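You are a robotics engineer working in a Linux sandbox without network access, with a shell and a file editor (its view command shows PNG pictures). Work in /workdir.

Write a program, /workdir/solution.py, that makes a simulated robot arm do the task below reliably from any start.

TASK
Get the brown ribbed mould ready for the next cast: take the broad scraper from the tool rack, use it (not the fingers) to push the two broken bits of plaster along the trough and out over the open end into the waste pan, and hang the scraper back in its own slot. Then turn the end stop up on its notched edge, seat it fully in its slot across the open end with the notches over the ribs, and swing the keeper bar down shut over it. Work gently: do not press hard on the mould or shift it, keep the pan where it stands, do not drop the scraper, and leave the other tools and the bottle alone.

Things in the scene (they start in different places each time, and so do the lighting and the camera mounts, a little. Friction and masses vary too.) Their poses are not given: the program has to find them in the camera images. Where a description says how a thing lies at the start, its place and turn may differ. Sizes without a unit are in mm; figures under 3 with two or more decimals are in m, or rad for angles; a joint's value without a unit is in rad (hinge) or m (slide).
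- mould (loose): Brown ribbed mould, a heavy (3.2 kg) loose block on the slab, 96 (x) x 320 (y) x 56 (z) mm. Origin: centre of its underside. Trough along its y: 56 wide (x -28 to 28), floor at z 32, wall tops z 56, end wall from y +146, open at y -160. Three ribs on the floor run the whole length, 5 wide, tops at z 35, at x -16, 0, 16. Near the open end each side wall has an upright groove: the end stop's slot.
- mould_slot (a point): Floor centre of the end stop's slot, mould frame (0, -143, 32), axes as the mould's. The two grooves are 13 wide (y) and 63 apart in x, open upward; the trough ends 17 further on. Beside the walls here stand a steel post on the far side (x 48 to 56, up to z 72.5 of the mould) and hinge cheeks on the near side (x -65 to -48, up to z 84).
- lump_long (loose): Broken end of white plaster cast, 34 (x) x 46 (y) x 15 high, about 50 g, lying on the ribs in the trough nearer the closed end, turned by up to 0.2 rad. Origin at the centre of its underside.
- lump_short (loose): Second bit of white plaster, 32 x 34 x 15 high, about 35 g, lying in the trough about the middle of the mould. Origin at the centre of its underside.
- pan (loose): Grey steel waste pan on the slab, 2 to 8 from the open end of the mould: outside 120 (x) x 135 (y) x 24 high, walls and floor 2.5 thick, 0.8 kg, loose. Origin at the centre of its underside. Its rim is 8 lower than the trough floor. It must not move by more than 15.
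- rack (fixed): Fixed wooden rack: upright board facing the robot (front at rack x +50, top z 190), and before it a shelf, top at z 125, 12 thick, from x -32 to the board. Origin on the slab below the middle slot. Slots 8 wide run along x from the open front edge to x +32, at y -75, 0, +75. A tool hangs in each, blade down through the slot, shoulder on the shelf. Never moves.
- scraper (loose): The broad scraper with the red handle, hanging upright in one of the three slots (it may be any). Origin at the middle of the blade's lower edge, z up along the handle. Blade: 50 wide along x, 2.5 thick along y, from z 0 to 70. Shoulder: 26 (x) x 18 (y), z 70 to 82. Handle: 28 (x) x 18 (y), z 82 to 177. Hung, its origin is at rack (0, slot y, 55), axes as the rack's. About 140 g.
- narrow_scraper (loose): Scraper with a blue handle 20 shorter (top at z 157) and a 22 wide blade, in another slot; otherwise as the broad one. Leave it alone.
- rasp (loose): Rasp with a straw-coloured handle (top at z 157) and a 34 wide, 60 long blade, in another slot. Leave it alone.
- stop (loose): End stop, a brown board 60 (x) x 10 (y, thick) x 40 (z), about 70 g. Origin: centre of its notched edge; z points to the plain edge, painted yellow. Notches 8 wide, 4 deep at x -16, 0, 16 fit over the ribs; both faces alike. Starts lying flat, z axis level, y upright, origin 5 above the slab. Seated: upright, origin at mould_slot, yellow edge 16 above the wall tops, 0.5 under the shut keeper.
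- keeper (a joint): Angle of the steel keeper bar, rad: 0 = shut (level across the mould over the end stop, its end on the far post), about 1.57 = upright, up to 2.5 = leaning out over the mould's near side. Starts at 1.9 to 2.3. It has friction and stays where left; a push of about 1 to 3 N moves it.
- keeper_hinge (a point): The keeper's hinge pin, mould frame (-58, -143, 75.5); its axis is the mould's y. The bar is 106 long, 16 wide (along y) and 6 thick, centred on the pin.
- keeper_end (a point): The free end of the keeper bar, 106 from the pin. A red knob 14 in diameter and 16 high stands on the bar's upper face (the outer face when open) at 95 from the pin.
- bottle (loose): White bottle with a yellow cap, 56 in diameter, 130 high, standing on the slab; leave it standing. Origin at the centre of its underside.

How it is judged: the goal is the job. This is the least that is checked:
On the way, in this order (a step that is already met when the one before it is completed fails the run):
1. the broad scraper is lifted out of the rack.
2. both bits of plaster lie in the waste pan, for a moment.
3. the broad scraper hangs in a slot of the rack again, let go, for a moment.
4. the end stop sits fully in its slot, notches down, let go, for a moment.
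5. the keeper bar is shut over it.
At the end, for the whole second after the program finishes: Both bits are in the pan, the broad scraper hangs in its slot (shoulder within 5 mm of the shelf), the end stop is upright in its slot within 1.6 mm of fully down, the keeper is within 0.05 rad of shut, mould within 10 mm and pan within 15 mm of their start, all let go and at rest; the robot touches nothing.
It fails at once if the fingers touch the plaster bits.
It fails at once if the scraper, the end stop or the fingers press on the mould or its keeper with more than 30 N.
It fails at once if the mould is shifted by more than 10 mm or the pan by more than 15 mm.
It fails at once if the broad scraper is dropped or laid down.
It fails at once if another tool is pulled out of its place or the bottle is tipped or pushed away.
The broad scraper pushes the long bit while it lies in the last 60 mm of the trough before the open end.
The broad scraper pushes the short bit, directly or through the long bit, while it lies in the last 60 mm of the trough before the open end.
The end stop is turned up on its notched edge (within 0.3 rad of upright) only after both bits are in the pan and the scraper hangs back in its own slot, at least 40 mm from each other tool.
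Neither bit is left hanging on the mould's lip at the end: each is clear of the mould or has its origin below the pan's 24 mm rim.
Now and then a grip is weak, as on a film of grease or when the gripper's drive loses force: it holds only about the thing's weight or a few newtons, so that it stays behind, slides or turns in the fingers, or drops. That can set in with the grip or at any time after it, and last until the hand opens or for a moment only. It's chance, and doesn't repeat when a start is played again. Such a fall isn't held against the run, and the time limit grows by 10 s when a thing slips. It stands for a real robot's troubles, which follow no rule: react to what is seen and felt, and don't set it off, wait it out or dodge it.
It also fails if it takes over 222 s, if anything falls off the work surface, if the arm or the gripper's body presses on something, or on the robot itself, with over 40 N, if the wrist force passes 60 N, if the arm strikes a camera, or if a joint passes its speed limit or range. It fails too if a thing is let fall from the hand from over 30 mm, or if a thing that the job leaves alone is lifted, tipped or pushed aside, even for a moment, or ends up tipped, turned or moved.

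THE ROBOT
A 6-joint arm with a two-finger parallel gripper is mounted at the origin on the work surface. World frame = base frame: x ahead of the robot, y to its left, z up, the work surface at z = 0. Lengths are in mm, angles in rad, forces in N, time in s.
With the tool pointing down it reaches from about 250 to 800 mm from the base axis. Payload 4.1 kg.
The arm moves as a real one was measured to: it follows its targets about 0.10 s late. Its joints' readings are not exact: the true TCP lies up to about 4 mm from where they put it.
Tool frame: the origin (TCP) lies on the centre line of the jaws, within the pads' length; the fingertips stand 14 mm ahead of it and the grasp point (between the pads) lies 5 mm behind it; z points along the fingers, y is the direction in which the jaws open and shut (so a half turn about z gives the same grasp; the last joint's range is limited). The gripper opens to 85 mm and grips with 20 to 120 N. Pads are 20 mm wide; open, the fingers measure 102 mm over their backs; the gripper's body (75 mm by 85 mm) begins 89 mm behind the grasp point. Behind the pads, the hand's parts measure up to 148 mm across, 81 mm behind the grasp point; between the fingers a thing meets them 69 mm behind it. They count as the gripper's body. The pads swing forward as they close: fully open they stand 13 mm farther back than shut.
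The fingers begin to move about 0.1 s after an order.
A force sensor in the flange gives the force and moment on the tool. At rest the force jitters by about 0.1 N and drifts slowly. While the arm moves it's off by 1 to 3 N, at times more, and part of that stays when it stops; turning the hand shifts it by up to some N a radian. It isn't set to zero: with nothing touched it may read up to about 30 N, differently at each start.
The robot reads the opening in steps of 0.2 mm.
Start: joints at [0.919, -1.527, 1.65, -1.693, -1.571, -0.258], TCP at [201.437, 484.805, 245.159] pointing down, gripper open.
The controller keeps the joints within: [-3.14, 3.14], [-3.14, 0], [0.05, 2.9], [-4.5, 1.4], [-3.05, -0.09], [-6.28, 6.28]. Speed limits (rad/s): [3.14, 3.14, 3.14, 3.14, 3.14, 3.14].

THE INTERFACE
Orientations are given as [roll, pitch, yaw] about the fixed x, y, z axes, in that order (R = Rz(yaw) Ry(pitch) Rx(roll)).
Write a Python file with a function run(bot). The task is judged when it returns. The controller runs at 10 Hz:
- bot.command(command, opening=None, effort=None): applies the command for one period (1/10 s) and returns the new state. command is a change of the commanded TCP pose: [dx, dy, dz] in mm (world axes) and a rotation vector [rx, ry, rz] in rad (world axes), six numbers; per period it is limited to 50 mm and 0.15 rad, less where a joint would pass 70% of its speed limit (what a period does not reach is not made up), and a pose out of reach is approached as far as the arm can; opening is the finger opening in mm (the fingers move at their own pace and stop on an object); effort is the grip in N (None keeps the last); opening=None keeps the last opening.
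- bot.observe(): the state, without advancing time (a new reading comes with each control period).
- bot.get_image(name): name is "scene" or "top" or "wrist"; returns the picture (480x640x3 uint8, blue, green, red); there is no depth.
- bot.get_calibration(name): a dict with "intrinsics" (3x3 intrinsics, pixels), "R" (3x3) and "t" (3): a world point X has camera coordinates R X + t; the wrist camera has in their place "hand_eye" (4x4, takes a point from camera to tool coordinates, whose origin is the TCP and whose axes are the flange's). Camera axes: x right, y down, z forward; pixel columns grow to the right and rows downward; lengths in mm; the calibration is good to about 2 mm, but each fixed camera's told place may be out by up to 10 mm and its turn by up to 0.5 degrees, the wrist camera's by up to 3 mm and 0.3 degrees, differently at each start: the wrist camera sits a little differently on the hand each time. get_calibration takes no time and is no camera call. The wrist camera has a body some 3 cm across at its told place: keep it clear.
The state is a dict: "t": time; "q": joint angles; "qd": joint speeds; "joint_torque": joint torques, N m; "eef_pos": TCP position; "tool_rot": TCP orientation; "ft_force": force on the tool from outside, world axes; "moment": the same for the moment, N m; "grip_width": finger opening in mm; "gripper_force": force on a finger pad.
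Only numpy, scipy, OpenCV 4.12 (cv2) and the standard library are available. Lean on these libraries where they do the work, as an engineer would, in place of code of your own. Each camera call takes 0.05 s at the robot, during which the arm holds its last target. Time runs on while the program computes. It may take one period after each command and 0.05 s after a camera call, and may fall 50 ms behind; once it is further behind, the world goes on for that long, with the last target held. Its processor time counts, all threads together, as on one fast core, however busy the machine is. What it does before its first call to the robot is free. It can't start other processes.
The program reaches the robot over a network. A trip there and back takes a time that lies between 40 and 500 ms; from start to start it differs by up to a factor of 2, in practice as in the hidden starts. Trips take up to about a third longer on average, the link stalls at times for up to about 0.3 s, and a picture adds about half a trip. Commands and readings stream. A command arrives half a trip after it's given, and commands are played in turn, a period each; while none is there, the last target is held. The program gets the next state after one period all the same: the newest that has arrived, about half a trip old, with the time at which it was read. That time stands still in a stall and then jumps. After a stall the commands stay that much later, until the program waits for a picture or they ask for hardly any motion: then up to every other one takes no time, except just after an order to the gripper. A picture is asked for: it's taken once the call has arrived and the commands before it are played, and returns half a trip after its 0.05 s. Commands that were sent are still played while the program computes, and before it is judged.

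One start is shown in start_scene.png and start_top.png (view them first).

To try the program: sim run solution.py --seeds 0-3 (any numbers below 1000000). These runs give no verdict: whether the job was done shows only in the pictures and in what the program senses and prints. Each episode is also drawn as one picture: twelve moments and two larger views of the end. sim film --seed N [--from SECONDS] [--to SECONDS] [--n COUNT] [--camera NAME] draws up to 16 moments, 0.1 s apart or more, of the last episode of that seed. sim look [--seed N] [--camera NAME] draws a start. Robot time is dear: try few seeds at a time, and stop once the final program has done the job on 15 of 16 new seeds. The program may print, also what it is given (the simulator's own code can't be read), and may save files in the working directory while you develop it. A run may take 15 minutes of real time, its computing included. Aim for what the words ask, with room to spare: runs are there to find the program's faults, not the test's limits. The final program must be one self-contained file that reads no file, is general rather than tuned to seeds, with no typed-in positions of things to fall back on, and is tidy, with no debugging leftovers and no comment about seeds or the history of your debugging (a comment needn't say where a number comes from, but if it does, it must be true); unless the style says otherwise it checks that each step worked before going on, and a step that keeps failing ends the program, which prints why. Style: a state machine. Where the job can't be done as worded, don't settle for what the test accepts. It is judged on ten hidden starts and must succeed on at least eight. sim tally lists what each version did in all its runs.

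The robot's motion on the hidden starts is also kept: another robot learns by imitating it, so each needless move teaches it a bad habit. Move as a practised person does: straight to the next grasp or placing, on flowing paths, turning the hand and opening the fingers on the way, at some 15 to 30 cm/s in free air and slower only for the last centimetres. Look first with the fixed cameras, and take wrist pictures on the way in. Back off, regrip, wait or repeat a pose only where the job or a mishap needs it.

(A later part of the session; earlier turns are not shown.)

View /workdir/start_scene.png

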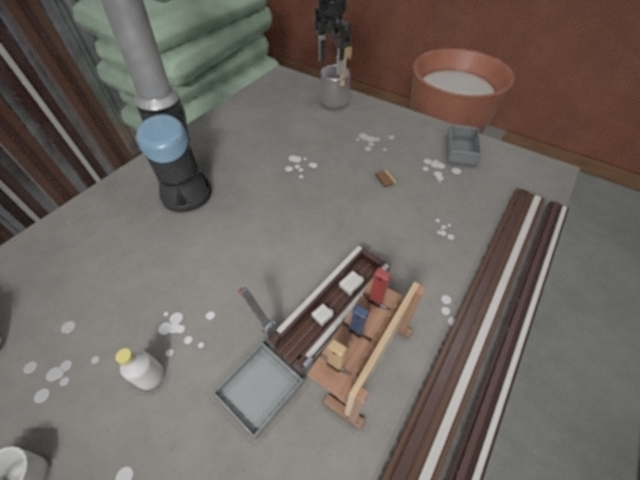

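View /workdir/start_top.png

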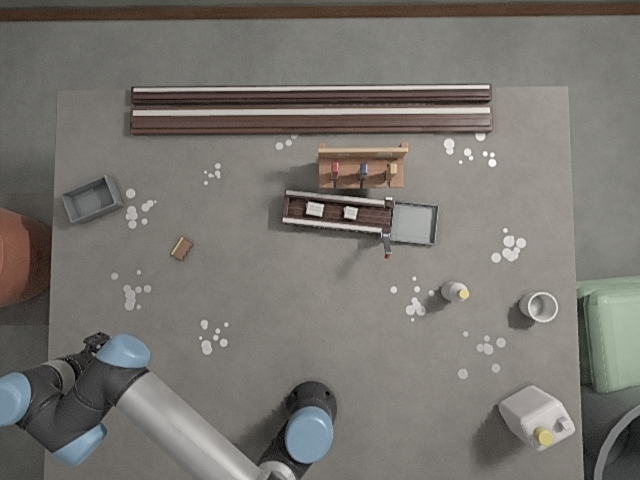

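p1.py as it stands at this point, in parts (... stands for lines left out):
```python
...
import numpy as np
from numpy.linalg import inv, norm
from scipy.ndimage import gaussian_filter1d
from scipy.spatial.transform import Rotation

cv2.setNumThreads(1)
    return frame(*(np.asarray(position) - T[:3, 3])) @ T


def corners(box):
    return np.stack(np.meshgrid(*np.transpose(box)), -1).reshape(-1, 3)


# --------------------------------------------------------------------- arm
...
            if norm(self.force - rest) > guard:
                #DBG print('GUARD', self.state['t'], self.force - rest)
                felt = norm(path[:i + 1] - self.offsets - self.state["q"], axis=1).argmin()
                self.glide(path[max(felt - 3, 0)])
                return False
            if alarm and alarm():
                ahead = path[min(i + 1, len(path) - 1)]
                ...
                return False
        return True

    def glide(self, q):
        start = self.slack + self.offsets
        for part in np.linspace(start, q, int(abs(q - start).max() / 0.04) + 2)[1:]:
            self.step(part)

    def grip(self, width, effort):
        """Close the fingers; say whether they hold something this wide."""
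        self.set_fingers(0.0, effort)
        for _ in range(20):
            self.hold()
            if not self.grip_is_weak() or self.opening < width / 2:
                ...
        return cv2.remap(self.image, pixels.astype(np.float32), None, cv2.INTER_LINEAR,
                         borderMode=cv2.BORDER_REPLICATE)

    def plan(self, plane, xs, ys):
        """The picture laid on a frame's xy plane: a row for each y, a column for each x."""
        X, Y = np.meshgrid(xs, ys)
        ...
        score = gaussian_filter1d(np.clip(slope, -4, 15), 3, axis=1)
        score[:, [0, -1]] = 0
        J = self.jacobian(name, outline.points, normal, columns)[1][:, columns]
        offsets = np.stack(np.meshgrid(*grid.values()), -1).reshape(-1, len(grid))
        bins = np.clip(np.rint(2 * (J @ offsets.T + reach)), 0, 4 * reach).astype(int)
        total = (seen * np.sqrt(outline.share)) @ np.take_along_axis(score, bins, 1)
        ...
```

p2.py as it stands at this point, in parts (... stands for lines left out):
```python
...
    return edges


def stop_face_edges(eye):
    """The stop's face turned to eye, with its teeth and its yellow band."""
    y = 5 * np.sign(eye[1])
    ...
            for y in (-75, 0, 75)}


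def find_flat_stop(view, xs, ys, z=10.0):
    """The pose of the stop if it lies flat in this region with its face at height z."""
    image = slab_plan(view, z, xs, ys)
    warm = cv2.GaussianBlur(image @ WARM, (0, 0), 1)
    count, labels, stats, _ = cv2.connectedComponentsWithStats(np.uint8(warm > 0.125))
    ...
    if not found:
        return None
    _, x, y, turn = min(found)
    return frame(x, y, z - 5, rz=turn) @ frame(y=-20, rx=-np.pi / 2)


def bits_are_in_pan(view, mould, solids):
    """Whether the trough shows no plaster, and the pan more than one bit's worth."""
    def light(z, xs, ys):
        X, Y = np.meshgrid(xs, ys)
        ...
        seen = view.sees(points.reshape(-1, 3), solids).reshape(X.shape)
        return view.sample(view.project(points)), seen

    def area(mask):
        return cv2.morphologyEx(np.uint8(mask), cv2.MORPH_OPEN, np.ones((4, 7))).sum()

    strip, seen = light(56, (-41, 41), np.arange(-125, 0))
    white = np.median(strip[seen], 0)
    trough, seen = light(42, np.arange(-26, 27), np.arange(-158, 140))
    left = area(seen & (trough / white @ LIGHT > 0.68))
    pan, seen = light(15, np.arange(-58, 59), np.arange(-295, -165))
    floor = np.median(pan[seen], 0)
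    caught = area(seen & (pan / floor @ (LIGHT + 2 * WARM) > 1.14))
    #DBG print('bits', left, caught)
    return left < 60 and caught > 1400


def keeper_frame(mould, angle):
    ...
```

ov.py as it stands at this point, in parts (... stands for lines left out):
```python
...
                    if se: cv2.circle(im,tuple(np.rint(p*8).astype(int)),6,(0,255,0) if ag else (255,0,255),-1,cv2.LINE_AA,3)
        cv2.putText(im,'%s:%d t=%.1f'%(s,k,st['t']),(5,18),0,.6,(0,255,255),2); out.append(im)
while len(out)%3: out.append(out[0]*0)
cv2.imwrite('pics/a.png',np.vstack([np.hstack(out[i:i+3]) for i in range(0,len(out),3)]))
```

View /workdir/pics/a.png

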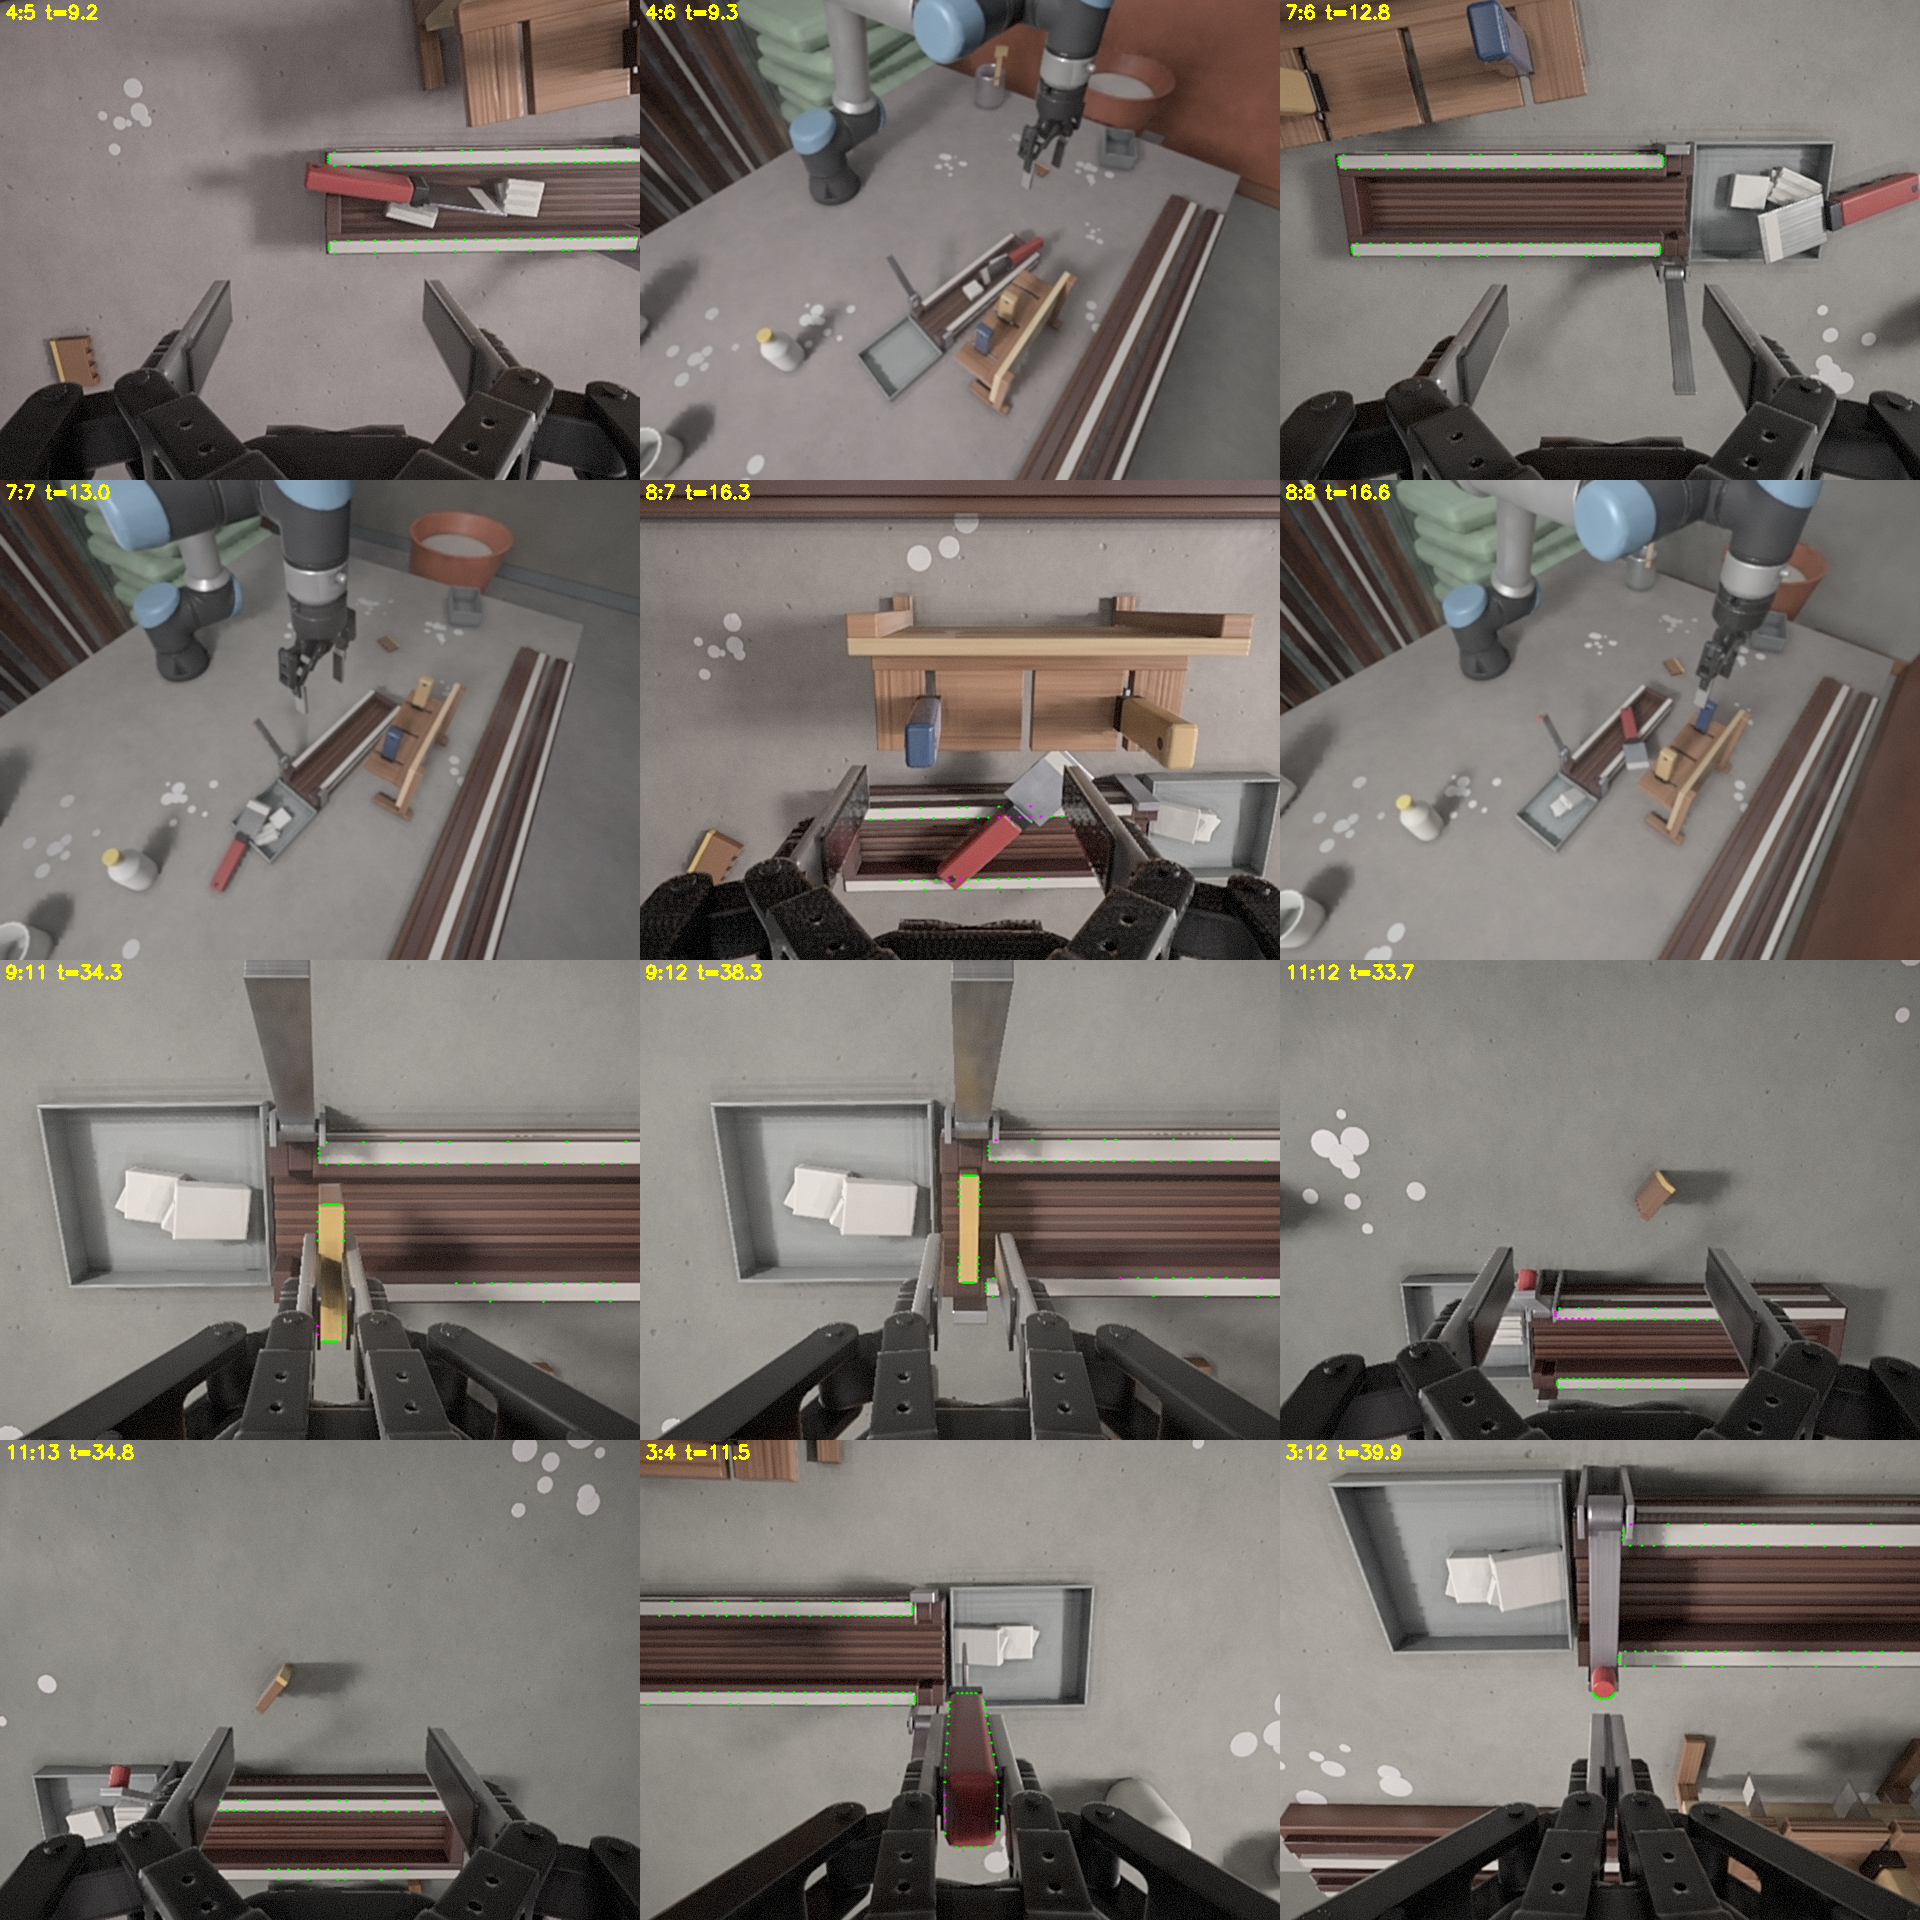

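```bash
cd /workdir; for s in 4 7 8 11; do cp d/r$s.pkl d/drop$s.pkl; done; python3 st.py 11 27.4 29; python3 - <<'E'
from ed import *
sub('p1.py','from scipy.spatial','from scipy.optimize import differential_evolution\nfrom scipy.spatial',
'''                self.glide(path[max(felt - 3, 0)])
''','''                self.back_off(path[max(felt - 3, 0)])
''','''    def glide(self, q):
''','''    def back_off(self, q):
        """Go to nearby joint angles and wait until the readings show it."""
''','''            self.step(part)
''','''            self.step(part)
        for waited in range(12):
            self.hold()
            if waited > 2 and abs(self.target - self.state["q"]).max() < 2e-4:
                break
''','''def corners(box):
    return np.stack(np.meshgrid(*np.transpose(box)), -1).reshape(-1, 3)
''','''def span(half, step):
    return np.arange(-half, half + step / 2, step)


def lattice(*axes):
    """All combinations of the given values, one in each row."""
    return np.stack(np.meshgrid(*axes), -1).reshape(-1, len(axes))


def corners(box):
    """The corners of a box, which is given by its lowest and its highest corner."""
    return lattice(*np.transpose(box))


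def distances(points, solids):
    """Each point's signed distance from the nearest (pose, box) solid or the slab."""
    nearest = points[..., 2]
    for pose, box in solids:
        over = abs(apply(inv(pose), points) - np.mean(box, 0)) - np.ptp(box, axis=0) / 2
        gap = norm(np.maximum(over, 0), axis=-1) + np.minimum(over.max(-1), 0)
        nearest = np.minimum(nearest, gap)
    return nearest
''','np.stack(np.meshgrid(*grid.values()), -1).reshape(-1, len(grid))','lattice(*grid.values())',
'''    def plan(self, plane''','''    def point_at(self, pixel, z):
        """Where the ray through a pixel comes to height z."""
        eye, ray = self.pose[:3, 3], self.pose[:3, :3] @ inv(self.K) @ (*pixel, 1)
        return eye + ray * (z - eye[2]) / ray[2]

    def plan(self, plane''')
block('p3.py','def distances','def clearance','')
block('p3.py','def span','class Job','')
sub('p3.py','np.dstack(np.meshgrid(span(400, 25), span(400, 25))).reshape(-1, 2)','lattice(span(600, 25), span(600, 25))')
block('p2.py','PAN = ','SLOT =','''# The pan's floor and walls in the mould's frame, widened by the play in its place.
PAN = [((-66, -304, 0), (66, -160, 2.5)), ((-66, -304, 0), (-52, -160, 24)),
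       ((52, -304, 0), (66, -160, 24)), ((-66, -304, 0), (66, -294, 24)),
       ((-66, -171, 0), (66, -160, 24))]
''')
sub('p2.py','def stop_face_edges','''def blade_edges():
    """The blade's outline, seen from its flat side."""
    sides = [Edge((s * 25, 0, 8), (s * 25, 0, 50), (-s, 0, 0), ANY, 6, 0.5) for s in (-1, 1)]
    return sides + [Edge((-20, 0, 0), (20, 0, 0), (0, 0, 1), ANY, 8, 0.5)]


def stop_face_edges''','''def bits_are_in_pan(view, mould, solids):
    """Whether the trough shows no plaster, and the pan more than one bit's worth."""''','''def bits_in_pan(view, mould, solids):
    """The box round both bits in the mould's frame; None unless both are in the pan."""''',
'def area(mask)','def patches(mask)','np.ones((4, 7))).sum()','np.ones((4, 7)))','left = area(','left = patches(','caught = area(','caught = patches(',
'''left, caught)
    return left < 60 and caught > 1400
''','''left.sum(), caught.sum())
    if left.sum() > 60 or caught.sum() < 1300:
        return None
    x, y, width, length = cv2.boundingRect(caught)
    return (x - 60, y - 297, 0), (x + width - 56, y + length - 293, 34)
''')
open('p2.py','a').write('''# ------------------------------------------------------------ fallen things

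# The boxes of each thing that have a colour of their own, as in colour_maps.
PAINT = {"scraper": [HANDLE, ((-13, -9, 70), (13, 9, 84))],
         "stop": [((-30, -5, 1), (30, 5, BAND)), ((-30, -5, BAND), (30, 5, 40))]}


def colour_maps(name, view, rack):
    """A view whose channels say, from -1 to 1, where each of a thing's colours shows."""
    image = cv2.GaussianBlur(view.image, (0, 0), 1.0)
    pixels = image[:280:4, ::4].reshape(-1, 3)
    image /= np.median(pixels[np.ptp(pixels, axis=1) < 0.12 * pixels.mean(1)], 0)
    if name == "scraper":
        maps = [(image @ RED - 0.29) / 0.1,
                np.minimum((0.6 - image @ LIGHT) / 0.1, (0.07 - image @ WARM) / 0.04)]
    else:
        wood, yellow = (image[..., 1] - image[..., 0] - 0.09) / 0.04, image @ YELLOW / 0.08 - 1.3
        maps = [np.minimum(wood, -yellow), np.minimum(wood, yellow)]
        outline = view.project(apply(rack, corners(((-36, -122, 0), (100, 122, 232)))))
        for channel in maps:
            cv2.fillConvexPoly(channel, cv2.convexHull(np.int32(outline)), -1)
    return View(np.clip(np.dstack(maps), -1, 1), view.K, view.pose)


def spot(colours, near):
    """The place of the sizeable patch of a thing's main colour that is nearest to a point."""
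    mask = cv2.morphologyEx(np.uint8(colours.image[..., 0] > 0), cv2.MORPH_OPEN, np.ones((7, 7)))
    _, _, stats, centres = cv2.connectedComponentsWithStats(mask)
    areas = stats[1:, cv2.CC_STAT_AREA]
    places = [(colours.point_at(centre, 35), area) for centre, area in zip(centres[1:], areas)
              if 200 < area < 9000]
    return min(places, key=lambda p: (norm((p[0] - near)[:2]) + 100) / np.sqrt(p[1]),
               default=(None,))[0]


def locate(name, views, near, solids):
    """The pose near a point in which a thing best covers its colours in these views."""
    samples = []
    for colour, (low, high) in enumerate(np.array(PAINT[name], float)):
        for axis, side in lattice((0, 1, 2), (-1, 1)):
            counts = np.clip((high - low) // 5, 2, 11).astype(int)
            counts[axis] = 1
            points = low + lattice(*((np.arange(n) + 0.5) / n for n in counts)) * (high - low)
            points[:, axis] = (high if side > 0 else low)[axis]
            normal, area = side * np.eye(3)[axis], np.delete((high - low) / counts, axis).prod()
            if normal @ (np.mean(PAINT[name][1 - colour], 0) - points[0]) < 0:
                samples += [(point, normal * area, colour) for point in points]
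    points, normals, colours = map(np.array, zip(*samples))
    centre = np.mean(PAINT[name][0], 0)

    def cost(population):
        turns = Rotation.from_rotvec(population[3:].T).inv().as_matrix()
        places = population[:3].T[:, None]
        world, facing = (points - centre) @ turns + places, normals @ turns
        gaps = distances((corners(PAINT[name][0]) - centre) @ turns + places, solids)
        total = 30 * np.maximum(-gaps - 1, 0).sum(1)
        for view in views:
            rays = view.pose[:3, 3] - places
            area = np.maximum((facing * rays).sum(2), 0) / norm(rays, axis=2)
            match = view.sample(view.project(world))[:, np.arange(len(points)), colours]
            total -= (area * match).sum(1)
        return total

    bounds = [(c - 45, c + 45) for c in near[:2]] + [(3, 115)] + [(-np.pi, np.pi)] * 3
    runs = [differential_evolution(cost, bounds, popsize=14, maxiter=55, tol=0.003, seed=start,
                                   recombination=0.9, mutation=(0.4, 0.8), polish=False,
                                   vectorized=True, updating="deferred") for start in range(4)]
    best = min(runs, key=lambda result: result.fun)
    #DBG print('locate', np.round([r.fun for r in runs]), best.x[:3], frame(*best.x)[2, :3])
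    return frame(*best.x) @ frame(*-centre) if best.fun < -900 else None


''')
sub('p3.py','def keeper_push','''def grasps_of(pose, box, centres, solids):
    """The clear grasps of a box at any pose, each with its width and a rough cost."""
    size = np.ptp(box, axis=0)
    for axis, side in lattice((0, 1, 2), (-1, 1)):
        jaws = side * pose[:3, axis]
        if abs(jaws[2]) > 0.72:
            continue
        down = jaws * jaws[2] - (0, 0, 1)
        down /= norm(down)
        upright = np.eye(4)
        upright[:3, :3] = np.c_[np.cross(jaws, down), jaws, down]
        bite = abs(down @ pose[:3, :3]) / size
        thickness = 1 / bite.max()
        for rank, centre in enumerate(centres):
            for lean in (0, -0.5, 0.5, -0.78, 0.78):
                tips = placed(upright @ frame(ry=lean), apply(pose, centre))
                for depth in (22, 17, 13, 10, 7):
                    sink = depth - thickness / 2 - 10 * abs(np.sin(lean))
                    tool = frame(*sink * down) @ tips @ frame(z=-tip_reach(size[axis]))
                    if min(clearance([tool], size[axis] + more, solids) for more in (0, 12)) > 0.5:
                        cost = abs(lean) + 2 * abs(jaws[2]) + rank / 5 - depth / 20
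                        yield inv(pose) @ tool, size[axis], cost
                        break


def keeper_push''',
'''        self.cleared = False        # both bits are in the pan
''','''        self.bits = None            # the box round both bits, once they are in the pan
''','''(mould, SHAPES["mould"] + [PAN]),
                  (keeper_frame(mould, self.keeper), SHAPES["keeper"])]''','''(mould, SHAPES["mould"] + PAN),
                  (keeper_frame(mould, self.keeper), SHAPES["keeper"])]
        if self.bits:
            groups.append((mould, [self.bits]))''',
'self.approach_stop if self.cleared else','self.approach_stop if self.bits else','self.cleared = bits_are_in_pan','self.bits = bits_in_pan','trouble or self.cleared','trouble or self.bits',
'''        if self.cleared:
''','''        if self.bits:
''','''    def survey(self):''','''    def search(self, name):
        """Find a fallen thing's pose from two wrist pictures; None if it is not seen."""
        scene, lost = self.scene, self.arm.pose[:3, 3]
        scene.forget(name)

        def view_from(x, y):
            self.travel(placed(FACES_GRASP, (np.clip(x, 330, 700), y, 270)), 85)
            scene.look()
            return colour_maps(name, scene.view(), scene["rack"])

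        for dx, dy in ((0, 0), (-140, 0), (110, 180), (110, -180)):
            first = view_from(lost[0] + dx, lost[1] + dy)
            near = spot(first, lost)
            if near is not None:
                break
        else:
            return None
        if abs(near[1] - first.pose[1, 3]) > 170 or first.project(near)[1] > 250:
            first = view_from(near[0], near[1] + np.copysign(80, first.pose[1, 3] - near[1]))
        self.fit_mould()
        second = view_from(near[0] + 60, near[1] + np.copysign(90, near[1] - first.pose[1, 3]))
        mould = [(scene["mould"], box) for box in SHAPES["mould"]]
        return locate(name, [first, second], near, mould)

    def pick_up(self, name, pose, centres, goals):
        """Grip a fallen thing so that it can be brought to one of the goal poses.

        Returns the grasp, its width and that goal, or None if nothing was gripped.
        """
        arm, solids, options = self.arm, self.obstacles(), []
        for grasp, width, cost in grasps_of(pose, SHAPES[name][0], centres, solids):
            for goal in goals:
                tool = goal @ grasp
                if tool[2, 2] < -0.5 and clearance([raised(tool, 14)], width + 12, solids) > 1:
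                    turn = sum(norm(coords(inv(pose @ grasp) @ T)[3:]) for T in (arm.pose, tool))
                    options.append((cost + 3 * tool[2, 2] + turn / 5, grasp, width, goal))
        for _, grasp, width, goal in sorted(options, key=lambda option: option[0]):
            tool = pose @ grasp
            if arm.plan([Via(tool), Via(raised(goal @ grasp, 100)), Via(arm.pose)]) is not None:
                break
        else:
            raise Failure(f"the {name} lies where the hand cannot take it")
        #DBG print('pick', width, coords(grasp), tool[:3, 2], (goal @ grasp)[:3, 2], len(options))
        self.scene.put(name, pose, np.zeros(6))
        before = raised(tool @ frame(z=-25), 30)
        self.travel(before, width + 13)
        if arm.move(Via(between(tool, before, 0.4), 80), Via(tool, 10), guard=4):
            arm.grip(width, 35)
            if arm.opening > 5:
                return grasp, width, goal
            arm.release(width + 13)
        arm.move(Via(before, 100))
        return None

    def fit_mould(self):
        rough = self.scene.doubt("mould") > 3
        grid = {0: span(15, 1.5), 1: span(15, 1.5), 5: span(0.05, 0.01)} if rough else None
        return self.scene.fit("mould", mould_edges(), grid)

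    def survey(self):''',
'''        grid = {0: span(15, 1.5), 1: span(15, 1.5), 5: span(0.05, 0.01)}
        if not scene.fit("mould", mould_edges(), grid if scene.doubt("mould") > 3 else None):''','''        if not self.fit_mould():''',
"        # The short bit leaves briskly, to land clear of the long one.\n","","(-118, SCRAPING_HEIGHT), 170","(-105, SCRAPING_HEIGHT), 130","SCRAPING_HEIGHT), 80, 6","SCRAPING_HEIGHT), 65, 6",
'''        start, vias = (arm.pose, []) if leave is None else (leave, [Via(leave, 200, 20)])
''','''        if leave is None and clearance([arm.pose], 85, self.obstacles()) < 20:
            leave = raised(arm.pose, np.clip(goal[2, 3] - arm.pose[2, 3], 0, 90))
        start, vias = (arm.pose, []) if leave is None else (leave, [Via(leave, 200, 20)])
''','''            return self.retry("the scraper is not in the fingers", self.find_scraper)
''','''            x, y, _ = (inv(self.above_slot()) @ self.arm.pose)[:3, 3]
            at_slot = x > -140 and abs(y) < 70
            return self.retry("the scraper is not in the fingers",
                              self.approach_scraper if at_slot else self.find_scraper)
''','''        if self.scraper_trouble() == self.find_scraper:
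            return self.find_scraper
''','''        trouble = self.scraper_trouble()
        if "scraper" not in scene.base:
            return trouble
''')
block('p3.py','    def find_scraper','    # The end stop','''    def find_scraper(self):
        """Pick the fallen scraper up by its handle and bring it upright over its slot."""
        arm, scene = self.arm, self.scene
        pose, hung = self.search("scraper"), scene["rack"] @ self.slot
        if pose is None:
            return self.retry("the fallen scraper is not to be seen", self.approach_scraper)
        picked = self.pick_up("scraper", pose, [(0, 0, z) for z in (135, 150, 120, 163)],
                              [hung, hung @ frame(rz=np.pi)])
        if picked is None:
            return self.retry("the fallen scraper is not gripped", self.find_scraper)
        grasp, width, hung = picked
        if abs(arm.opening - width + 1) > 5:
            arm.release(44)
            return self.retry("the fallen scraper is gripped askew", self.find_scraper)
        # Drawn back along its handle first, in case the blade lies under something.
        drawn = raised(pose @ frame(z=45) @ grasp, 35)
        ready = hung @ frame(-130, 0, 130) @ grasp
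        arm.move(Via(raised(arm.pose, 20), 50, 10), Via(drawn, 80, 15),
                 Via(placed(drawn, (min(drawn[0, 3], ready[0, 3]), drawn[1, 3], 340)), 150),
                 Via(ready, 150), guard=20, alarm=lambda: arm.opening < 5)
        if arm.opening < 5:
            return self.retry("the scraper fell again", self.find_scraper)
        scene.look()
        by_edges = width > 23
        sigma = (0.3, 3, 4, 0.3, 0.01, 0.02) if by_edges else (3, 0.3, 4, 0.01, 0.3, 0.02)
        grid = {int(by_edges): span(6, 1.5), 2: span(9, 1.5), 4 - int(by_edges): span(0.24, 0.02)}
        pivot = apply(grasp, (0, 0, 6))
        for swing in (0, -0.35, 0.35, -0.7, 0.7):
            scene.put("scraper", frame(ry=swing) @ inv(grasp), sigma, True, pivot)
            edges = handle_edges(scene.eye("scraper")) + (blade_edges() if by_edges else [])
            if scene.fit("scraper", edges, grid, need=0.6):
                break
        else:
            raise Failure("the scraper's pose in the fingers cannot be made out")
        # The scraper is the same after a half turn; name its axes as the slot's.
        held = scene["scraper"] @ inv(hung) @ scene["rack"] @ self.slot
        scene.put("scraper", held, np.zeros(6), True)
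        return self.hang_fallen_scraper

    def hang_fallen_scraper(self):
        """Feel the blade in from the slot's open end, where its lean matters least."""
        arm, scene = self.arm, self.scene

        def at(x, y, z):
            return scene["rack"] @ self.slot @ frame(x, y, z) @ inv(scene["scraper"])

        arm.move(Via(at(-70, 0, 90), 150), Via(at(-66, 0, 28), 80))
        for y in (0, -3.5, 3.5, -7, 7):
            arm.move(Via(at(-64, y, 28), 40))
            if arm.move(Via(at(-49, y, 28), 6, 1), Via(at(0, y, 28), 40, 8),
                        Via(at(0, y, 5), 25), guard=4) or arm.pose[0, 3] > at(-9, y, 0)[0, 3]:
                arm.release(44)
                self.expect_hung_scraper()
                arm.move(Via(raised(arm.pose @ frame(z=-30), 60), 150))
                return self.approach_scraper
        raise Failure("the blade does not find its slot")

''')
block('p3.py','    def find_stop','    # The keeper','''    def find_stop(self):
        """Find the stop after a mishap; unless it lies well, lay it flat on a free place."""
        arm, scene = self.arm, self.scene
        pose = self.search("stop")
        if pose is None:
            return self.retry("the fallen stop is not to be seen", self.find_stop)
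        centre = apply(pose, (0, 0, 20))
        if pose[2, 2] > 0.96:
            upright = frame(*pose[:3, 3], rz=np.arctan(pose[1, 0] / pose[0, 0]))
            if pose[2, 3] < 8:
                scene.put("stop", at_height(upright, 0), (3, 4, 0, 0, 0, 0.06))
            else:
                scene.put("stop", upright, (3, 4, 3, 0, 0, 0.06))
            return self.take_stop
        if abs(pose[2, 1]) > 0.9 and centre[2] < 12:
            self.flat_stop = frame(*centre[:2], rz=np.arctan2(-pose[0, 2], pose[1, 2])) @ FLAT
            if self.can_turn(self.flat_stop):
                return self.approach_stop
        flat = self.free_place(centre, FLAT, [ENDS_GRASP, inv(FLAT) @ FACES_GRASP])
        picked = self.pick_up("stop", pose, [(0, 0, 20), (-14, 0, 20), (14, 0, 20), (0, 0, 31)],
                              [flat, flat @ frame(rz=np.pi)])
        if picked is None:
            return self.retry("the fallen stop is not gripped", self.find_stop)
        grasp, width, goal = picked
        laid = goal @ grasp
        laid = raised(laid, max(4, 2 - clearance([laid], width, [])))
        height = 150 if clearance([at_height(arm.pose, 150)], width, self.obstacles()) > 90 else 290
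        arm.move(Via(raised(arm.pose, 25), 40, 5), Via(at_height(arm.pose, height), 200),
                 Via(at_height(laid, height), 200), Via(raised(laid, 18), 200, 5), Via(laid, 20),
                 alarm=lambda: arm.opening < 5)
        if arm.opening < 5:
            return self.retry("the stop fell again", self.find_stop)
        arm.release(width + 13)
        self.flat_stop = flat
        return self.approach_stop

''')
sub('p2.py','SLOT =','FLAT = frame(0, -20, 5, rx=-np.pi / 2)  # the stop lying flat, about its middle\nSLOT =',
'''def find_flat_stop(view, xs, ys, z=10.0):
    """The pose of the stop if it lies flat in this region with its face at height z."""
    image = slab_plan(view, z, xs, ys)''','''def find_flat_stop(view, xs, ys):
    """The pose of the stop if it lies flat on this part of the slab, else None."""
    image = slab_plan(view, 10, xs, ys)''','frame(x, y, z - 5, rz=turn) @ frame(y=-20, rx=-np.pi / 2)','frame(x, y, rz=turn) @ FLAT')
block('p3.py',"        # The grooves' mouth",'        arm.release(24)\n        arm.move','''        gripped = arm.opening

        def above_grooves():
            return arm.pose[2, 3] - seated[2, 3] > GROOVE_DEPTH - 4

        def slipping():
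            return above_grooves() and (arm.grip_is_weak() or abs(arm.opening - gripped) > 0.3)

        lowered = arm.move(Via(raised(seated, GROOVE_DEPTH + 12), 100, 7),
                           Via(raised(seated, GROOVE_DEPTH + 1.5), 25, 0.5),
                           Via(raised(seated, GROOVE_DEPTH - 1.5), 3, 0.5),
                           Via(raised(seated, GROOVE_DEPTH - 3), 6, 0.5),
                           Via(raised(seated, 5), 35, 1), Via(raised(seated, 1.5), 8),
                           guard=4, alarm=slipping)
        if not lowered and above_grooves():
            arm.move(Via(raised(seated, 50), 100))
            return self.retry("the stop did not enter its grooves", self.seat_stop)
''')
sub('p3.py','def seat_stop(self, arrived)','def seat_stop(self, arrived=True)','partial(self.seat_stop, True)','self.seat_stop','TRIES = 5','GROOVE_DEPTH = 24.0\nTRIES = 5',
'''        if slip is None or not arrived or slip[0] > 12 or abs(slip[1]) > 0.07:''','''        firm = arrived and not arm.grip_is_weak()
        if slip is None or not firm or slip[0] > 12 or abs(slip[1]) > 0.07:''')
E
sh mk.sh; cat > o2.py <<'E'
from dev import *
import time
out=[]
for s,name in ((4,'scraper'),(7,'scraper'),(8,'scraper'),(11,'stop')):
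    L=pickle.load(open('d/drop%d.pkl'%s,'rb')); F=L['fits'][-2:]; R=[f for f in L['fits'] if f[1]=='rack'][-1][9]
    V=[View(L['pics'][f[0]][1].astype('f'),L['wrist']['intrinsics'],f[8]) for f in F]; C=[colour_maps(name,v,R) for v in V]; p=spot(C[0],V[0].pose[:3,3]); t=time.time()
    T=locate(name,C,p,[(F[0][9],b) for b in SHAPES['mould']]); print(p,time.time()-t)
    for v,c in zip(V,C):
        im=v.image.astype('u1'); u=np.clip(v.project(p).astype(int)-110,0,(420,260)); cr=lambda a:cv2.resize(a[u[1]:u[1]+220,u[0]:u[0]+220],None,fx=2,fy=2); im=cr(im)
        if T is not None:
          for b in SHAPES[name]+PAINT[name][1:]:
            P=corners(b); q=((v.project(apply(T,P))-u)*2).astype(int)
            for i in range(8):
                for j in range(i):
                    if (P[i]!=P[j]).sum()==1: cv2.line(im,tuple(q[i]),tuple(q[j]),(0,255,0))
        out+=[im,cr(np.uint8(np.dstack([c.image[...,1],c.image[...,1],c.image[...,0]])*127+128))]
cv2.imwrite('pics/a.png',np.vstack([np.hstack(out[i:i+4]) for i in range(0,16,4)]))
E
OMP_NUM_THREADS=1 python3 o2.py
```

View /workdir/pics/a.png

```text
27.43 [  1.2 -15.5  -0.4]  [516.7 -68.4 111.1] [-7.5  7.4 -7.8] [ -87. -105.  -89.] 8.7 23
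27.53 [ 0.7 -7.6 -0.1]  [518.3 -89.8 110.6] [-7.5  7.3 -7.4] [-132. -107.  -90.] 8.7 23
27.62 [ 0.5 -5.6 -0.1]  [ 519.3 -103.4  110.3] [-7.   5.2 -7.2] [-162. -105.  -92.] 8.7 23
27.74 [ 0. -0.  0.] 13.694 [ 520.1 -113.2  110.1] [-8.2  7.2 -7.2] [ -71. -112.  -96.] 8.7 23
28.01 [-0.1 -2.1 -2.4]  [ 520.5 -118.1  110.1] [-7.2  7.4 -6.7] [ -30. -106.  -94.] 13.7 0
28.12 [-0.3 -6.  -7. ]  [ 520.5 -118.8  109.4] [-7.7  7.7 -6.2] [  -9. -100.  -91.] 13.7 0
28.22 [-0.2 -3.6 -5.5]  [ 520.5 -121.9  105.9] [-7.4  7.4 -5.9] [  16. -102.  -99.] 13.7 0
28.31 [-0.1 -0.9 -3.8]  [ 520.1 -126.2  100.4] [-7.9  7.3 -5.9] [-45. -93. -97.] 13.7 0
28.41 [-0.  -0.  -3.9]  [ 519.8 -129.4   95.3] [-8.1  7.  -6.7] [ -47. -101.  -87.] 13.7 0
28.51 [-0.   0.  -1.1]  [ 520.2 -131.1   92.4] [-20.    7.   28.5] [-153. 3332.  -56.] 9.1 28
28.61 [ 0.5  5.2 10.6]  [ 521.  -132.4   91.1] [-24.3   4.5  47.5] [-701. 4502.   -9.] 9.1 36
28.71 [ 0.5  6.2 11.3]  [ 521.  -131.3   91.9] [-11.7   3.7  15.7] [-835. 1142. -111.] 9.1 27
28.81 [-0.1 -2.3  0.9]  [ 520.2 -125.2   97.8] [-7.4  6.4 -8.6] [-37. -80. -90.] 8.9 19
28.92 [-0.1  1.6 -0.9]  [ 520.8 -121.   106.8] [-7.1  7.6 -6.7] [  65. -120.  -94.] 8.9 19
locate [-4493. -4494. -3060. -4493.] [601.29  97.46  54.06] [-0.99 -0.12 -0.02]
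[599.72 106.06  35.  ] 0.45813894271850586
locate [-272. -258.   23.  -50.] [ 512.24 -172.43  109.36] [-0.3   0.18 -0.94]
[ 491.38 -175.23   35.  ] 0.6927890777587891
locate [-1137. -1611. -1628. -1138.] [488.35  39.72  31.79] [0.9  0.16 0.41]
[509.66  23.93  35.  ] 0.48291826248168945
locate [-379. -378. -378. -378.] [382.45  -2.47  30.03] [-0.99 -0.09 -0.04]
[383.45  -2.11  35.  ] 0.5780835151672363
```

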